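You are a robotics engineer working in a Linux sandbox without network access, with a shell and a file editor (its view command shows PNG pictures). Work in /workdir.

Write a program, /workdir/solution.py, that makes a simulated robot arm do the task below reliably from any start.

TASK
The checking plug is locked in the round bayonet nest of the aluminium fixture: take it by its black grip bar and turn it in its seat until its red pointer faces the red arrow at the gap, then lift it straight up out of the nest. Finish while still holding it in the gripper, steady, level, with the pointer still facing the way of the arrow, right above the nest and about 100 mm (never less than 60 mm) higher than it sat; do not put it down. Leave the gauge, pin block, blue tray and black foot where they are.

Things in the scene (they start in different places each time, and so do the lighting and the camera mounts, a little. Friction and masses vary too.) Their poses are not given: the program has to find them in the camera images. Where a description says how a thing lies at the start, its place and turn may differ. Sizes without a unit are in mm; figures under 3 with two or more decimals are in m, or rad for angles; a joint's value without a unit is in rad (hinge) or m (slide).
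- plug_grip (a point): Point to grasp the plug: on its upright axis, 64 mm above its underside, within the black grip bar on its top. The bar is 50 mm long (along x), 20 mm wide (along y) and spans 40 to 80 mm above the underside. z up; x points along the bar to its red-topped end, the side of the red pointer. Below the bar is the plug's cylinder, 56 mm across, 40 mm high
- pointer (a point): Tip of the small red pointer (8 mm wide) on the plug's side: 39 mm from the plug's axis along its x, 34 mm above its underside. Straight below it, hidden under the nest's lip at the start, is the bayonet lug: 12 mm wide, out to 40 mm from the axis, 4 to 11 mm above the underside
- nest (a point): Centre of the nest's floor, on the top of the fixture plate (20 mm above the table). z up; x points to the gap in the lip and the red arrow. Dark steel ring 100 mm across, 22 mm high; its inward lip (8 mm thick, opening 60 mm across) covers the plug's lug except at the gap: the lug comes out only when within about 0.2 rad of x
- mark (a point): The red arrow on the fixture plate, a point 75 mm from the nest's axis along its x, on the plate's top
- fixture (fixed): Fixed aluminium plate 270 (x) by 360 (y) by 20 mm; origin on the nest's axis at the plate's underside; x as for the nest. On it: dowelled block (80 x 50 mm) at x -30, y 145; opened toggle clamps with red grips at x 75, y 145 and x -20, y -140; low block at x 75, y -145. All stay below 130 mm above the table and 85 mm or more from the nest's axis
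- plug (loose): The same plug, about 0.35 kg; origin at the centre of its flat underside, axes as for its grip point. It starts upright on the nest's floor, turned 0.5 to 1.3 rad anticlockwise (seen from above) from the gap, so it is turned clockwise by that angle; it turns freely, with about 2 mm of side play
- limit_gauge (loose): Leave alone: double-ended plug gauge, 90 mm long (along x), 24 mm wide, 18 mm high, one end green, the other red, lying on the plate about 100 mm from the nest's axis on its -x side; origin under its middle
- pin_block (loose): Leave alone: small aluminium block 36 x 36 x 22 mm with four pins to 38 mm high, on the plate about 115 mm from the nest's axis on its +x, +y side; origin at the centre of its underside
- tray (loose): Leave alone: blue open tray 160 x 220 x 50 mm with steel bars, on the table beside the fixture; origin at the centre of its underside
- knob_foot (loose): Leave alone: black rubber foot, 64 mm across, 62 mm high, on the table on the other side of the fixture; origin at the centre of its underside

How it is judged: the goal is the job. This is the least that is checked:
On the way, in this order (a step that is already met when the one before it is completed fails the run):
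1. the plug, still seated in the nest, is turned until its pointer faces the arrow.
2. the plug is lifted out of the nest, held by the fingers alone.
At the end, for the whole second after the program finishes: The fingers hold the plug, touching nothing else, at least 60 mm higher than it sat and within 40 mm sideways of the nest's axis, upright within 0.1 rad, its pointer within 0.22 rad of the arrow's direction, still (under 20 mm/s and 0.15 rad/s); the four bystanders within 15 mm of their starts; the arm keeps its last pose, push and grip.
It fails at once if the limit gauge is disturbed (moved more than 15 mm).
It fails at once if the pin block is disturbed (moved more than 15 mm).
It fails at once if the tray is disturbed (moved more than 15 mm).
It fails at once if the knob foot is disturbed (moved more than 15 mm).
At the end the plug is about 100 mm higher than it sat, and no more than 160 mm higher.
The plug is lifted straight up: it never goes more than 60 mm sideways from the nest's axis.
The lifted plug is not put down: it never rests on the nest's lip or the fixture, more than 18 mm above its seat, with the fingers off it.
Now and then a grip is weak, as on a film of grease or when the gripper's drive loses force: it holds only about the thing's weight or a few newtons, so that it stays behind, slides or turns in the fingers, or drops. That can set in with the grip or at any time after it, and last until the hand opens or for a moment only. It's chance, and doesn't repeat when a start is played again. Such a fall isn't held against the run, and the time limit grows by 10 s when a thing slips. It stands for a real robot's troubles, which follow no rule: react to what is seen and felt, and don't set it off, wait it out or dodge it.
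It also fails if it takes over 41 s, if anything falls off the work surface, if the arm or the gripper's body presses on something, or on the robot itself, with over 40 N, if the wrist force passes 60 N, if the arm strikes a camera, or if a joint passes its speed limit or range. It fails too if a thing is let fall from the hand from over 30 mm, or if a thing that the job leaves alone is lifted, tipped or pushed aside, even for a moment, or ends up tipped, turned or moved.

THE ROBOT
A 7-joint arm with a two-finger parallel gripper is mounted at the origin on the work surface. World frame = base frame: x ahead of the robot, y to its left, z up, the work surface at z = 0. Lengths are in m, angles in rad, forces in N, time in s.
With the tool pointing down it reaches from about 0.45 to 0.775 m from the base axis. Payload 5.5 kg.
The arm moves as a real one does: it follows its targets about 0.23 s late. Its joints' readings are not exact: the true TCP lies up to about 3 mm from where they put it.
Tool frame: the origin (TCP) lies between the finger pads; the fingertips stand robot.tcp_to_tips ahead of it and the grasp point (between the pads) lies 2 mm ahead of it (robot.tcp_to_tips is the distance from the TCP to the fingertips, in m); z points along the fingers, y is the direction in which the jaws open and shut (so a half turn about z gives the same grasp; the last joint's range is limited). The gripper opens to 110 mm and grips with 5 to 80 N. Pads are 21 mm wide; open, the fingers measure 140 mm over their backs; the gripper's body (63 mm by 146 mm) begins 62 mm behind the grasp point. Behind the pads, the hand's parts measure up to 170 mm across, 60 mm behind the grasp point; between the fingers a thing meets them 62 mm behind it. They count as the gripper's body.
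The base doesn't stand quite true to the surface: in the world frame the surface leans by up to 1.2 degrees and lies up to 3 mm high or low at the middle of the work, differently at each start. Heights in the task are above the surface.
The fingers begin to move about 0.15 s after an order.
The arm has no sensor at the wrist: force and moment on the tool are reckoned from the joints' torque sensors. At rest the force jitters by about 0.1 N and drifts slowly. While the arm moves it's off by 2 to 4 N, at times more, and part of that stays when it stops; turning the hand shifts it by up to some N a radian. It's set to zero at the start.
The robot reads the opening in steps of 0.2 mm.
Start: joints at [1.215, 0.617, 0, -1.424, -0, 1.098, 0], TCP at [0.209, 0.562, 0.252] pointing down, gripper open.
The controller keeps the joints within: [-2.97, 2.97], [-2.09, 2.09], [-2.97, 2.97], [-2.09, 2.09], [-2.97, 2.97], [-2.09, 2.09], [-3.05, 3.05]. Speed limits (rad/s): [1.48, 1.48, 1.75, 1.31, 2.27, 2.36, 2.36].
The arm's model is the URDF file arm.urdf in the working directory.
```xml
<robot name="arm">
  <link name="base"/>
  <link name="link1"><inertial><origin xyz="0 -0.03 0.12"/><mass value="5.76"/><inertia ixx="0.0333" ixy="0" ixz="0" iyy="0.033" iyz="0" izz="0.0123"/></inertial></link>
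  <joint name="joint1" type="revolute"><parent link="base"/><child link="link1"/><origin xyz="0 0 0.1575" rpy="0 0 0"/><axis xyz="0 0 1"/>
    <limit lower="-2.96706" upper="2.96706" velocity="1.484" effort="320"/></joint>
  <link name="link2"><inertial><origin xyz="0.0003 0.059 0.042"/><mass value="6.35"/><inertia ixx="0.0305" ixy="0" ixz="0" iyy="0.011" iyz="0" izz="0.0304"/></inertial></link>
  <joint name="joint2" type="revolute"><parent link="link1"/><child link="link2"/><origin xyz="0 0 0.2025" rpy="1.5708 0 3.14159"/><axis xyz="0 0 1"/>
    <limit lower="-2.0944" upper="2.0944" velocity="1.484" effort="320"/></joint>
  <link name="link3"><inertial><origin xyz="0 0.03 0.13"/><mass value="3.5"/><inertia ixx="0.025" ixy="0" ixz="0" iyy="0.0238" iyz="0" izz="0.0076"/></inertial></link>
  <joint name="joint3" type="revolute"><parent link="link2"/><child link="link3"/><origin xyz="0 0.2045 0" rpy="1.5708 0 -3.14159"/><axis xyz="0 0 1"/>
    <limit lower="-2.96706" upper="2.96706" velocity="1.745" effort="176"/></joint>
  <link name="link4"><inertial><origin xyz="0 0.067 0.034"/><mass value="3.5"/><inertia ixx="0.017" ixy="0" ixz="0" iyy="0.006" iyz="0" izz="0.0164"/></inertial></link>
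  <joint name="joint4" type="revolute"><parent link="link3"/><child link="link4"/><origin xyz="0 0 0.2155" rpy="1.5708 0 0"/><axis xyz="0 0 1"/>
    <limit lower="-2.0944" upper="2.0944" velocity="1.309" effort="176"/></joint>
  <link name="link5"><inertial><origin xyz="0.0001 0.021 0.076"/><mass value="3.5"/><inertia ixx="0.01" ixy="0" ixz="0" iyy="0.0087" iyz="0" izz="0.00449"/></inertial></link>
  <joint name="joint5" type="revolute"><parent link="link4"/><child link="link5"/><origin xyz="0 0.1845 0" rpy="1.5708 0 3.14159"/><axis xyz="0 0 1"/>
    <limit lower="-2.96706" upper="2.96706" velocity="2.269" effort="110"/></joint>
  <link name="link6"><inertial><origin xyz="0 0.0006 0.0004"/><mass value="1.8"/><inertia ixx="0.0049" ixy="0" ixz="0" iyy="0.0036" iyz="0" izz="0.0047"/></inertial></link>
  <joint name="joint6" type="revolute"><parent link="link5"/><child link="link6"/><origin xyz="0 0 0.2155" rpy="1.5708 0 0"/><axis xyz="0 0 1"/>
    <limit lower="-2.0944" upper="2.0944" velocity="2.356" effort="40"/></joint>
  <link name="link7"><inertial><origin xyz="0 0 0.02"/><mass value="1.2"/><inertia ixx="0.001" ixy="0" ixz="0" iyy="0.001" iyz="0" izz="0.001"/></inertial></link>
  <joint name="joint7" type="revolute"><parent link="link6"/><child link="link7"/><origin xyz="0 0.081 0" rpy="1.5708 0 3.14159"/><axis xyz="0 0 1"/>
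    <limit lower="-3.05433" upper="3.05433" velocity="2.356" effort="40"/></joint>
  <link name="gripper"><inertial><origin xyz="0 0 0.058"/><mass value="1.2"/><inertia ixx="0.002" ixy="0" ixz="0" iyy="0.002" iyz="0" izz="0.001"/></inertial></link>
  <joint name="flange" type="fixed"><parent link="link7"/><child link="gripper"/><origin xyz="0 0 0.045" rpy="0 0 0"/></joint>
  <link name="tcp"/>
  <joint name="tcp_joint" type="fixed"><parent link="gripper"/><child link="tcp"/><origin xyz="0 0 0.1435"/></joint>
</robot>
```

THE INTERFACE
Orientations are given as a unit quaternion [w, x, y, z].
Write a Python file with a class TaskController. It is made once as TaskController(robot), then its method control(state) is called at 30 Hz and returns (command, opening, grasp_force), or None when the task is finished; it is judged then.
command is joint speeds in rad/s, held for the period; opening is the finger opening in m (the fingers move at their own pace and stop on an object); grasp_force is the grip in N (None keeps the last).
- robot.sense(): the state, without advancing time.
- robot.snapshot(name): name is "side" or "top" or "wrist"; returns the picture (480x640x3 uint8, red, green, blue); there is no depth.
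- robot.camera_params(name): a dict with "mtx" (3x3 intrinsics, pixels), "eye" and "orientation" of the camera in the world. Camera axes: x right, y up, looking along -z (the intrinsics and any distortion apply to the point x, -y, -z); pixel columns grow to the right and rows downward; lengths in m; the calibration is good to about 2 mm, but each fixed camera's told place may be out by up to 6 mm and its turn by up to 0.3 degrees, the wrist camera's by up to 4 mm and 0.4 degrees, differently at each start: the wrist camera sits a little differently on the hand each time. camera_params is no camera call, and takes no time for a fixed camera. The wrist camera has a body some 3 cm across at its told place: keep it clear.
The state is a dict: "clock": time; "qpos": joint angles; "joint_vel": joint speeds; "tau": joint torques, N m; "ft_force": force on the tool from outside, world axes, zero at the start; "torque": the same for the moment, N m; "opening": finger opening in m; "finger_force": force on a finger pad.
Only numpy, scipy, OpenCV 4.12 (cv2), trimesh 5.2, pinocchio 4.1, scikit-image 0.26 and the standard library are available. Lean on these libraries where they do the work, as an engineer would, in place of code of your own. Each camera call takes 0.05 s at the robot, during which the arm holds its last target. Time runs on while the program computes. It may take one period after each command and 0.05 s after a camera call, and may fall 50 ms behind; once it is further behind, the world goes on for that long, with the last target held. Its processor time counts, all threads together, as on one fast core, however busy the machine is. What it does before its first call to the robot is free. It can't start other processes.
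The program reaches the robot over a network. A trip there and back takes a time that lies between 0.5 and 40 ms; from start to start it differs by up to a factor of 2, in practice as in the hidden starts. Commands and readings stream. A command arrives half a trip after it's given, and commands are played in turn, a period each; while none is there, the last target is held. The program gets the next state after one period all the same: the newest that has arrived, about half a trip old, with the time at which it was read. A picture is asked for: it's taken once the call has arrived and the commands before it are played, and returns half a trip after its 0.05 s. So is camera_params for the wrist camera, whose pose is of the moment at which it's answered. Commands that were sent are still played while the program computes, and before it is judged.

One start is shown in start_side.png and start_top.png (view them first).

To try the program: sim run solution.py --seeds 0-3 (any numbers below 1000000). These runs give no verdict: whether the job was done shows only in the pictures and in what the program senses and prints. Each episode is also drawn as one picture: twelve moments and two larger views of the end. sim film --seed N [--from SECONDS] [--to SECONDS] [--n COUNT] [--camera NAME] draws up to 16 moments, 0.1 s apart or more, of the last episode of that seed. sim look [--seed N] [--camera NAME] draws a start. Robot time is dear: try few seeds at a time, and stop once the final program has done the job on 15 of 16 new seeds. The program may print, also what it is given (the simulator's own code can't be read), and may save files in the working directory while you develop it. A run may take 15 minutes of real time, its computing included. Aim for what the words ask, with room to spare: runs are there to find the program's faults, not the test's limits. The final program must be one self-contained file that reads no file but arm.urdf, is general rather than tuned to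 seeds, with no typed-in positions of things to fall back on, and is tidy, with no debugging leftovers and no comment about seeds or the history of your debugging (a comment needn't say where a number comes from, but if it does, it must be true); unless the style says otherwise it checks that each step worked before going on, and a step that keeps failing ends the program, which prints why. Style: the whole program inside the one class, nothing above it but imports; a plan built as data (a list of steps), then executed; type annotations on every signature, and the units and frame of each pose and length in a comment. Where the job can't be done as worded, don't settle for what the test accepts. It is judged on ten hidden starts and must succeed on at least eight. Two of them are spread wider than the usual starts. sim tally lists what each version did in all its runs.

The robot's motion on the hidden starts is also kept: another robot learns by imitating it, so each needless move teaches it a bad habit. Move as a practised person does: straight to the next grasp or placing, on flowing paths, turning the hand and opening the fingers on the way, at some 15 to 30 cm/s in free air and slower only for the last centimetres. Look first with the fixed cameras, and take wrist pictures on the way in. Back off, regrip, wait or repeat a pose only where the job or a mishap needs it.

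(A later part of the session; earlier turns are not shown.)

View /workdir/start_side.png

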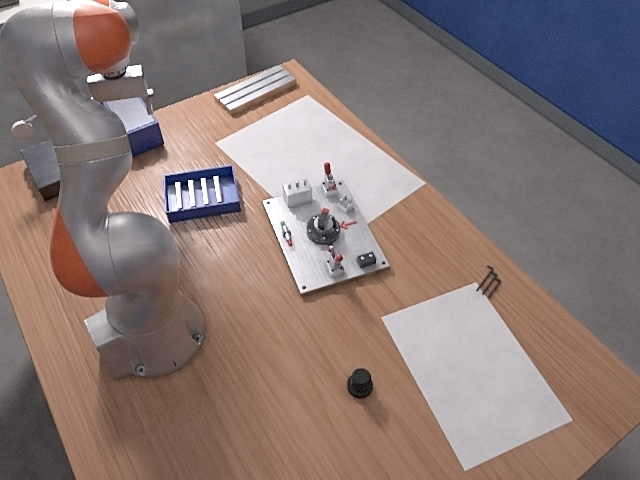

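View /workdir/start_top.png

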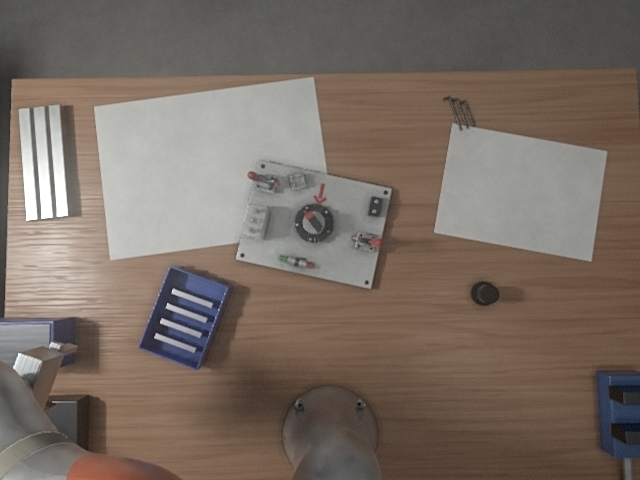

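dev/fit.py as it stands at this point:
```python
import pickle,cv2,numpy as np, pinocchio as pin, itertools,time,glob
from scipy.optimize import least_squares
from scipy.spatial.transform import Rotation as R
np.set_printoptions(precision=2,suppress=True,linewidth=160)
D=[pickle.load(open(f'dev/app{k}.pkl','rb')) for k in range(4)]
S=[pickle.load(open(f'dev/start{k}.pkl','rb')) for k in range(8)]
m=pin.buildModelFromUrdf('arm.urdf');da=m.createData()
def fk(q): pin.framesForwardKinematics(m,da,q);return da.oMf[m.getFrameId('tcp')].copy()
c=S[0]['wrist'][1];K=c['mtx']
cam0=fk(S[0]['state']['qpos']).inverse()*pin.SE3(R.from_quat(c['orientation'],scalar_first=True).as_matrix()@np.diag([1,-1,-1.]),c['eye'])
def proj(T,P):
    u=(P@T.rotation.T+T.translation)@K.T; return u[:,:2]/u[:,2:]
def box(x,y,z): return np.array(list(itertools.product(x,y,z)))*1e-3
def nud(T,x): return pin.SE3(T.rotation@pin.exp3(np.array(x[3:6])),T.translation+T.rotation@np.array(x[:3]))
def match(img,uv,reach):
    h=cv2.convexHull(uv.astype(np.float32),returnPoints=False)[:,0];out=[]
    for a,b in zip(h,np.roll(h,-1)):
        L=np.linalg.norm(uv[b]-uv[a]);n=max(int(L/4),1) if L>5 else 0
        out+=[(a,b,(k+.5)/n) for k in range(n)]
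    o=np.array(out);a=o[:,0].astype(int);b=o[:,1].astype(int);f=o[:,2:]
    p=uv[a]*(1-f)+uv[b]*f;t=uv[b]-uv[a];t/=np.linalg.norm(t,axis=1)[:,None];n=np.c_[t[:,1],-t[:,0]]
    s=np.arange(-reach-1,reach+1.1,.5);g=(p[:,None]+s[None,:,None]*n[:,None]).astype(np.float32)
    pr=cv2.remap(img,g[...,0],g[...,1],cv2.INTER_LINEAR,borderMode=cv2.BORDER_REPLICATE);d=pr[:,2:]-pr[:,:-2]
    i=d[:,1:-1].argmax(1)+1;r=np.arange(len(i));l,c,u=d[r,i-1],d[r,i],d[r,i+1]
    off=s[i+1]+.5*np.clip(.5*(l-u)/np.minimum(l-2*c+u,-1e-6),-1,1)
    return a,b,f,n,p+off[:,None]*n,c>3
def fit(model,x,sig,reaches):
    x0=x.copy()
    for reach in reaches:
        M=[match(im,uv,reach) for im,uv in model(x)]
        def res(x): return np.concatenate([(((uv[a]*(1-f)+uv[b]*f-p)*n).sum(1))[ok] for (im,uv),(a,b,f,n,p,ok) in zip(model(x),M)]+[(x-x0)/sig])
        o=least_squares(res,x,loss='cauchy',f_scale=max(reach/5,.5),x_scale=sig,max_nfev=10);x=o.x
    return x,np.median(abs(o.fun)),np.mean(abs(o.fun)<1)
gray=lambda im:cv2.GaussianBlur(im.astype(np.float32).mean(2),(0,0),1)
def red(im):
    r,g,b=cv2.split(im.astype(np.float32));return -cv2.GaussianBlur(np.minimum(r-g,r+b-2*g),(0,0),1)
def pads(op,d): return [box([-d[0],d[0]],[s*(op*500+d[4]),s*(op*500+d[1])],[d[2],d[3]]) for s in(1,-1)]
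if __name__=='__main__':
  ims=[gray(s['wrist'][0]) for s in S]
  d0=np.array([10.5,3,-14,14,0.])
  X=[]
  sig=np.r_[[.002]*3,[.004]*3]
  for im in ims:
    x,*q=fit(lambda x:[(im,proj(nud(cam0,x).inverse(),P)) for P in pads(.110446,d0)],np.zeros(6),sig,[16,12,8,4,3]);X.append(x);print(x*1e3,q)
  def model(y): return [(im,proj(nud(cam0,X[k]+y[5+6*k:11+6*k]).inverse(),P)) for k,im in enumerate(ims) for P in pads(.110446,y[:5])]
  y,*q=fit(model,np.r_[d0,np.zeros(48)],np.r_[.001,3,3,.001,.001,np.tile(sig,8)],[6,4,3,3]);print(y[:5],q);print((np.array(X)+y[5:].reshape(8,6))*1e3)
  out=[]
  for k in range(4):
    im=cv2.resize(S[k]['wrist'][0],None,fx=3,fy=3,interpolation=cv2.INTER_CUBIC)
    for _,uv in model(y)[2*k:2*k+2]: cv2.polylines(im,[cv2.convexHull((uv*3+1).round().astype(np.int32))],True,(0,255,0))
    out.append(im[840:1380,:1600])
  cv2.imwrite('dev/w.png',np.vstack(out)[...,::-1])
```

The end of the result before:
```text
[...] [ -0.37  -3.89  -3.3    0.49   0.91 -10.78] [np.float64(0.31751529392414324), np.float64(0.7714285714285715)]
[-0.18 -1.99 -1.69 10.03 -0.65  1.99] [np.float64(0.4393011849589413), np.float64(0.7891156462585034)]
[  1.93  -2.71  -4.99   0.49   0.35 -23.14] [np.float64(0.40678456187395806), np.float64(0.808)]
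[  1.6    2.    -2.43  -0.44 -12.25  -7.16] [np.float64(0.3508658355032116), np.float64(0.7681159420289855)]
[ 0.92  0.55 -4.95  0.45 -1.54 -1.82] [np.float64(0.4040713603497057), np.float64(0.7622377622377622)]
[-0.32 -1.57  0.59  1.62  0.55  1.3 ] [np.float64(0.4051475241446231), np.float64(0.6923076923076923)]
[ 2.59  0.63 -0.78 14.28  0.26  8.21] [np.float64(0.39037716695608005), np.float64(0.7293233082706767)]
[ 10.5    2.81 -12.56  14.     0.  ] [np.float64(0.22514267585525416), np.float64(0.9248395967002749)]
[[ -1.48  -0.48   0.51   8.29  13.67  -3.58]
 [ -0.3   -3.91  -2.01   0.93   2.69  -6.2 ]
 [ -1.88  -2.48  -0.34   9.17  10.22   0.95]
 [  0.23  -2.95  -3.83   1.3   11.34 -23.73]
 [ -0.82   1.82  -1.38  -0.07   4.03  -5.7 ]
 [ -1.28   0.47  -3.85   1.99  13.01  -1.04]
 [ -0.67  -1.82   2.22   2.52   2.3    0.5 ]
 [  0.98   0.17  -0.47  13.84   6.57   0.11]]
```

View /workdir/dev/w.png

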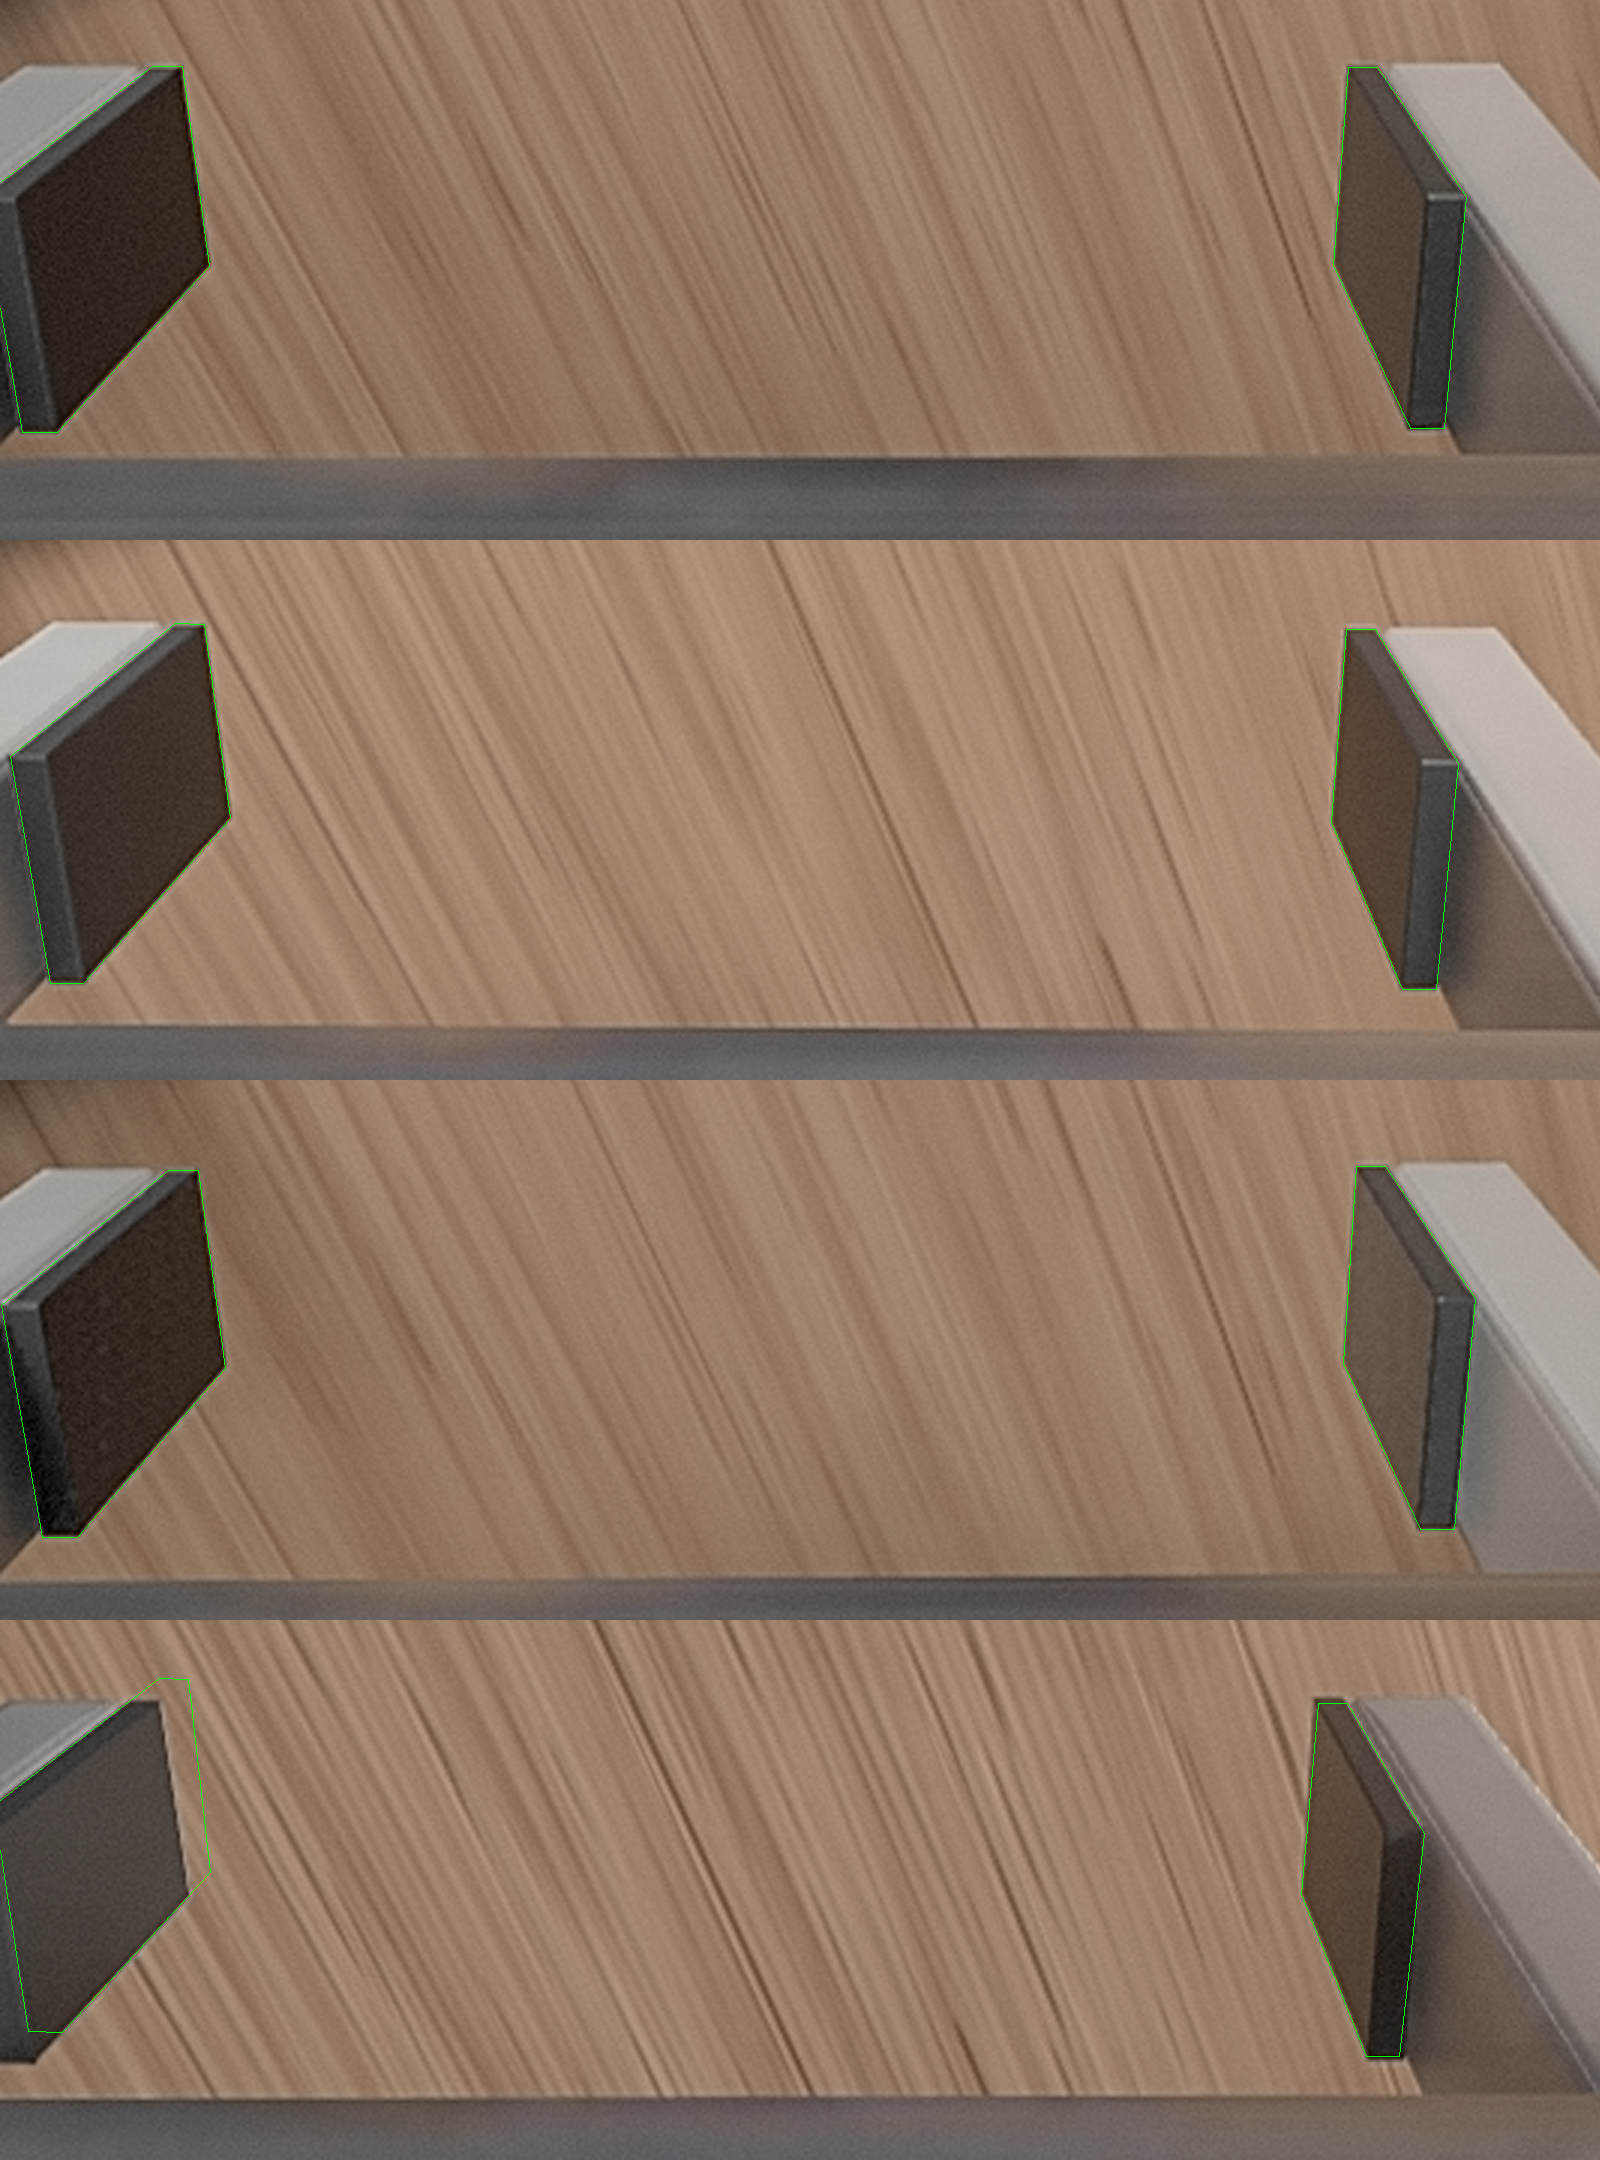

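```bash
cd /workdir; cat > dev/fit2.py <<'E'
exec(open('dev/fit.py').read().split("if __name__")[0])
def samples(uv):
    h=cv2.convexHull(uv.astype(np.float32),returnPoints=False)[:,0];out=[]
    for a,b in zip(h,np.roll(h,-1)):
        L=np.linalg.norm(uv[b]-uv[a]);n=max(int(L/4),1) if L>5 else 0
        out+=[(a,b,(k+.5)/n) for k in range(n)]
    o=np.array(out);a=o[:,0].astype(int);b=o[:,1].astype(int);f=o[:,2:]
    p=uv[a]*(1-f)+uv[b]*f;t=uv[b]-uv[a];t/=np.linalg.norm(t,axis=1)[:,None];return p,np.c_[t[:,1],-t[:,0]]
def slide(img,uv,r):
    p,n=samples(uv);s=np.mgrid[-r:r+1:2,-r:r+1:2].reshape(2,-1).T
    f=lambda q:cv2.remap(img,(s[:,None]+q).astype(np.float32),None,cv2.INTER_LINEAR,borderMode=cv2.BORDER_REPLICATE)
    return s[np.tanh((f(p+2*n)-f(p-2*n))/25).sum(1).argmax()]
def fit(model,x,sig,sl,reaches):
    x0=x.copy()
    for k,reach in enumerate(reaches):
        M=[match(im,uv+(slide(im,uv,sl) if k==0 and sl else 0),reach) for im,uv in model(x)]
        def e(x): return np.concatenate([(((uv[a]*(1-f)+uv[b]*f-p)*n).sum(1))[ok] for (im,uv),(a,b,f,n,p,ok) in zip(model(x),M)])
        sc=8 if k==0 else 1
        o=least_squares(lambda x:np.r_[.5*sc*np.arctan(e(x)/sc),(x-x0)/sig],x,x_scale=sig,max_nfev=15);x=o.x
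    return x,round(np.median(abs(e(x))),2),round(np.mean(abs(e(x))<1),2)
d0=np.array([10.5,2.8,-12.5,14,0.]);sig=np.r_[[.002]*3,[.003]*3]
for s in S:
    im=gray(s['wrist'][0]);x,*q=fit(lambda x:[(im,proj(nud(cam0,x).inverse(),P)) for P in pads(.110446,d0)],np.zeros(6),sig,24,[4,4,3]);print(x*1e3,q)
A=np.arange(48)*np.pi/24
def ring(r): return np.array([[r*np.cos(a),r*np.sin(a),z] for a in A for z in(0,22)])*1e-3
V=[]
for d in D:
    print()
    for i in (1,0):
        im=gray(d[0][i][0]);x,*q=fit(lambda x:[(im,proj(nud(cam0,x).inverse(),P)) for P in pads(d[0][i][2]['opening'],d0)],np.zeros(6),sig,24,[4,4,3]);cam=nud(cam0,x);print(x*1e3,q,(cam*cam0.inverse()).translation*1e3)
    for i in (1,2,3,4):
        im=d[0][i][0];W=(fk(d[0][i][2]['qpos'])*cam).inverse();g=gray(im);rd=red(im)
        x,*q=fit(lambda x:[(g,proj(W,ring(50.3)+x))],np.r_[d[2],.02],np.full(3,.01),30,[6,4,3])
        def pl(y,dm): 
            T=W*pin.SE3(pin.exp3(np.array([0,0,y[3]])),y[:3])
            return [(rd,proj(T,box(dm[:2],[-dm[2],dm[2]],[80,80.5]))),(rd,proj(T,box(dm[3:5],[-dm[5],dm[5]],[31,37])))]
        dm=[11,25,10,28,39,4]
        y,*q2=fit(lambda y:pl(y,dm),np.r_[x,d[4]],np.r_[.005,.005,.005,.2],16,[4,4,3])
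        print(x*1e3,q,(y[:3]-x)*1e3,round(y[3],3),q2)
        # back-project cap corners with the plug centred
        y2,*q2=fit(lambda z:pl(np.r_[x,z[0]],z[1:]),np.r_[y[3],dm],np.r_[.1,[3]*6],10,[4,4,3]);print('      dims',y2,q2)
        if i==3:
            v=cv2.resize(im,None,fx=3,fy=3,interpolation=cv2.INTER_CUBIC)
            for uv in [u for _,u in pl(y,dm)]+[proj(W,ring(50.3)+x)]: cv2.polylines(v,[cv2.convexHull((uv*3+1).round().astype(np.int32))],True,(0,255,0))
            V.append(v[350:1150,450:1250])
cv2.imwrite('dev/w.png',np.vstack([np.hstack(V[:2]),np.hstack(V[2:])])[...,::-1])
E
python3 dev/fit2.py
```

View /workdir/dev/w.png

```text
[ 0.53 -1.41  1.29  0.7   1.72 -0.18] [np.float64(0.34), np.float64(0.96)]
[ 0.4  -3.71 -1.92  1.2  -0.58 -2.62] [np.float64(0.25), np.float64(0.95)]
[-0.52 -3.52  0.3   1.25  1.72  1.98] [np.float64(0.34), np.float64(1.0)]
[ 3.4  -2.87 -0.21  0.87  1.93  0.13] [np.float64(0.18), np.float64(0.98)]
[-0.1   1.87 -1.19 -0.49  0.04 -3.1 ] [np.float64(0.19), np.float64(0.95)]
[ 0.59  0.21 -3.26 -0.06  1.53  0.47] [np.float64(0.35), np.float64(0.93)]
[-0.42 -2.05  2.37  0.95  0.55  0.59] [np.float64(0.25), np.float64(0.95)]
[ 1.78 -1.57  0.25  0.9   1.64  1.01] [np.float64(0.29), np.float64(0.9)]

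[ 0.7  -1.45  1.27  0.57  0.53 -0.17] [np.float64(0.27), np.float64(0.88)] [-1.13 -0.78  1.66]
[ 0.54 -1.41  1.3   0.69  1.7  -0.18] [np.float64(0.35), np.float64(0.97)] [-1.09 -0.78  1.7 ]
[592.56   3.94  18.65] [np.float64(0.61), np.float64(0.79)] [-2.56 -1.06  3.64] 0.685 [np.float64(0.3), np.float64(0.88)]
      dims [ 0.71  7.41 21.62 10.87 26.88 38.1   3.75] [np.float64(0.3), np.float64(0.84)]
[592.45   3.79  18.46] [np.float64(0.65), np.float64(0.64)] [-2.3  -0.8   4.07] 0.682 [np.float64(0.32), np.float64(0.83)]
      dims [ 0.71  7.49 21.79 10.99 27.01 38.18  3.73] [np.float64(0.37), np.float64(0.84)]
[592.62   3.85  18.65] [np.float64(0.8), np.float64(0.64)] [-2.09 -0.78  4.43] 0.684 [np.float64(0.29), np.float64(0.83)]
      dims [ 0.71  7.27 21.64  9.73 26.76 38.08  3.72] [np.float64(0.37), np.float64(0.86)]
[592.37   3.79  18.5 ] [np.float64(0.87), np.float64(0.57)] [-1.75 -0.6   4.62] 0.679 [np.float64(0.3), np.float64(0.81)]
      dims [ 0.71  7.35 21.68  9.81 26.79 38.32  3.75] [np.float64(0.38), np.float64(0.82)]

[-0.46 -3.52  0.21  1.11  0.84  0.77] [np.float64(0.39), np.float64(0.79)] [-3.48  0.37  1.24]
[-0.51 -3.53  0.31  1.22  1.69  2.  ] [np.float64(0.33), np.float64(1.0)] [-3.5   0.33  1.36]
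[ 551.77 -130.52   19.5 ] [np.float64(0.48), np.float64(0.74)] [ 0.9  -1.09  3.19] 0.76 [np.float64(0.35), np.float64(0.79)]
      dims [ 0.73  9.96 24.31  9.58 28.98 40.3   3.73] [np.float64(0.12), np.float64(0.85)]
[ 551.67 -130.79   19.59] [np.float64(0.85), np.float64(0.58)] [ 1.5  -0.79  4.25] 0.757 [np.float64(0.34), np.float64(0.78)]
      dims [ 0.73 10.12 24.47  9.58 29.19 40.48  3.71] [np.float64(0.08), np.float64(0.85)]
[ 551.74 -130.79   19.81] [np.float64(0.84), np.float64(0.6)] [ 1.54 -0.79  4.11] 0.755 [np.float64(0.27), np.float64(0.77)]
      dims [ 0.73  9.97 24.3   9.6  28.97 40.42  3.74] [np.float64(0.14), np.float64(0.86)]
[ 552.86 -130.06   21.59] [np.float64(0.58), np.float64(0.67)] [ 0.92 -1.4   3.19] 0.753 [np.float64(0.26), np.float64(0.78)]
      dims [ 0.73  9.3  23.53  9.48 27.95 39.51  3.63] [np.float64(0.17), np.float64(0.86)]

[ 3.44 -2.88 -0.28  0.95  1.5  -0.21] [np.float64(0.31), np.float64(0.8)] [-2.96 -3.66  0.58]
[ 3.4  -2.87 -0.21  0.87  1.92  0.06] [np.float64(0.21), np.float64(0.98)] [-2.92 -3.66  0.65]
[577.16  69.74  19.23] [np.float64(0.5), np.float64(0.82)] [ 1.15 -1.21  3.54] 1.149 [np.float64(0.24), np.float64(0.83)]
      dims [ 1.12  9.41 23.69  9.52 27.46 38.94  3.75] [np.float64(0.21), np.float64(0.85)]
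[577.35  69.82  19.66] [np.float64(0.63), np.float64(0.65)] [ 1.2  -0.95  3.81] 1.145 [np.float64(0.21), np.float64(0.79)]
      dims [ 1.12  9.44 23.65  9.49 27.45 38.78  3.73] [np.float64(0.22), np.float64(0.85)]
[577.34  69.85  19.37] [np.float64(0.57), np.float64(0.66)] [ 1.4  -0.83  4.11] 1.147 [np.float64(0.2), np.float64(0.85)]
      dims [ 1.12  9.33 23.6   9.49 27.29 38.71  3.72] [np.float64(0.19), np.float64(0.86)]
[577.41  69.95  19.48] [np.float64(0.6), np.float64(0.64)] [ 1.41 -0.79  3.84] 1.146 [np.float64(0.19), np.float64(0.86)]
      dims [ 1.12  9.24 23.52  9.5  27.11 38.72  3.67] [np.float64(0.22), np.float64(0.86)]

[ 0.39 -3.79 -1.98  1.02  0.06 -1.16] [np.float64(0.37), np.float64(0.88)] [-4.28 -0.44 -0.84]
[ 0.42 -3.7  -1.93  1.19 -0.64 -2.48] [np.float64(0.25), np.float64(0.94)] [-4.18 -0.41 -0.83]
[583.27 -61.06  16.48] [np.float64(0.5), np.float64(0.8)] [-0.38 -0.64  3.51] 0.271 [np.float64(0.36), np.float64(0.83)]
      dims [ 0.26  9.31 23.73 10.36 28.32 39.71  3.85] [np.float64(0.23), np.float64(1.0)]
[583.22 -60.94  17.1 ] [np.float64(0.56), np.float64(0.72)] [ 0.23 -0.76  4.71] 0.27 [np.float64(0.28), np.float64(0.79)]
      dims [ 0.26  9.35 23.76 10.37 28.41 39.68  3.78] [np.float64(0.26), np.float64(1.0)]
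[583.26 -60.87  17.51] [np.float64(0.77), np.float64(0.59)] [ 0.43 -0.75  4.85] 0.267 [np.float64(0.26), np.float64(0.79)]
      dims [ 0.26  9.27 23.64 10.35 28.18 39.48  3.76] [np.float64(0.39), np.float64(0.98)]
[582.73 -60.55  16.95] [np.float64(0.84), np.float64(0.56)] [ 1.19 -0.98  5.77] 0.265 [np.float64(0.24), np.float64(0.79)]
      dims [ 0.26  9.22 23.7   9.99 28.34 39.69  3.71] [np.float64(0.1), np.float64(0.86)]
```

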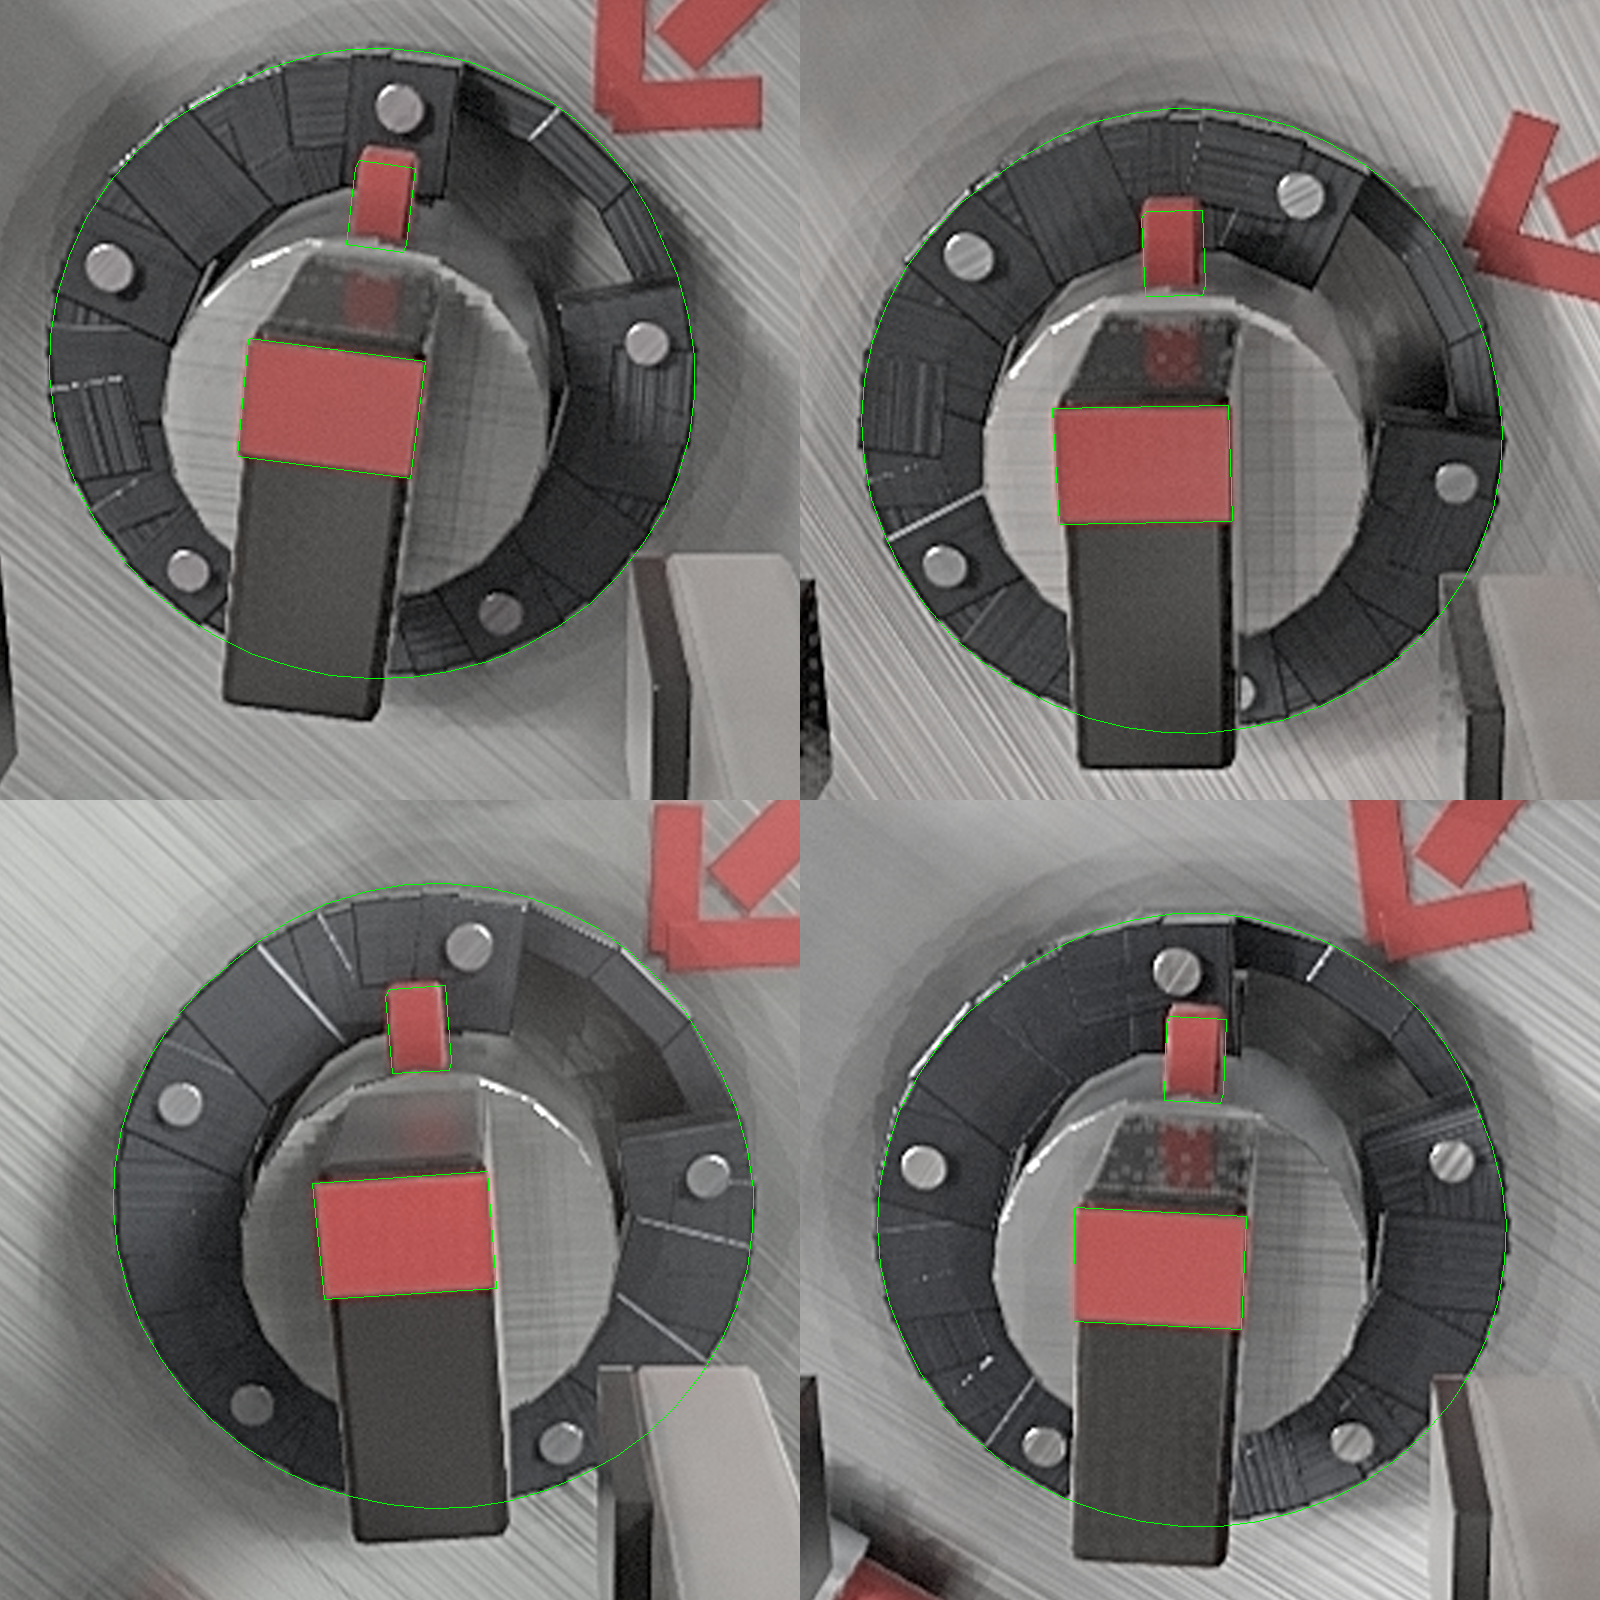

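```bash
cd /workdir; cat > dev/fit3.py <<'E'
exec(open('dev/fit2.py').read().split("for s in S:")[0])
A=np.arange(48)*np.pi/24
def ring(r): return np.array([[r*np.cos(a),r*np.sin(a),z] for a in A for z in(0,22)])*1e-3
views=[];init=[]
for k,d in enumerate(D):
    im=gray(d[0][0][0]);x,*q=fit(lambda x:[(im,proj(nud(cam0,x).inverse(),P)) for P in pads(d[0][0][2]['opening'],d0)],np.zeros(6),sig,24,[4,4,3]);cam=nud(cam0,x)
    for i in (1,2,3):
        im=d[0][i][0];views.append((k,(fk(d[0][i][2]['qpos'])*cam).inverse(),gray(im),red(im)))
init=np.array([[592.5,3.9,18.6,-1.5,-1,.7,0,0],[551.7,-130.7,19.6,0,0,.745,0,0],[577.3,69.8,19.4,0,0,1.13,0,0],[583.2,-61,17,0,0,.265,0,0]])
def model(y):
    dm=y[:9];out=[]
    for k,W,g,rd in views:
        e=y[9+8*k:17+8*k];N=W*pin.SE3(pin.exp3(np.r_[e[6:],0]),e[:3]*1e-3);T=N*pin.SE3(pin.exp3(np.array([0,0,e[5]])),np.r_[e[3:5],0]*1e-3)
        out+=[(g,proj(N,ring(dm[8]))),(rd,proj(T,box(dm[:2],[-dm[2],dm[2]],[80,dm[3]]))),(rd,proj(T,box(dm[4:6],[-dm[6],dm[6]],[68-dm[7],dm[7]]))),(g,proj(T,box([-25,25],[-10,10],[40,79.5])))]
    return out
y,*q=fit(model,np.r_[10,24,10,81,28,39,3.8,37,50.3,init.ravel()],np.r_[2,2,1,1,1,1,1,2,1,np.tile([3,3,3,1,1,.1,.01,.01],4)],0,[6,4,3,3]);print(y[:9],q);np.set_printoptions(precision=3);print(y[9:].reshape(4,8))
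V=[];M=model(y)
for k in range(4):
    v=cv2.resize(D[k][0][3][0],None,fx=3,fy=3,interpolation=cv2.INTER_CUBIC)
    for _,uv in M[12*k+8:12*k+12]: cv2.polylines(v,[cv2.convexHull((uv*3+1).round().astype(np.int32))],True,(0,255,0))
    V.append(v[350:1150,450:1250])
cv2.imwrite('dev/w.png',np.vstack([np.hstack(V[:2]),np.hstack(V[2:])])[...,::-1])
E
python3 dev/fit3.py
```

View /workdir/dev/w.png

```text
[ 9.17 23.15 10.34 81.9  27.85 39.33  3.81 36.79 50.62] [np.float64(0.53), np.float64(0.7)]
[[ 592.157    3.767   17.06    -1.64     0.753    0.671    0.01    -0.002]
 [ 551.309 -130.755   18.233    0.731    0.896    0.741    0.012    0.011]
 [ 576.401   69.163   16.671   -0.446   -0.041    1.125   -0.001    0.024]
 [ 582.912  -60.843   15.843    0.003    1.068    0.25     0.016    0.006]]
```

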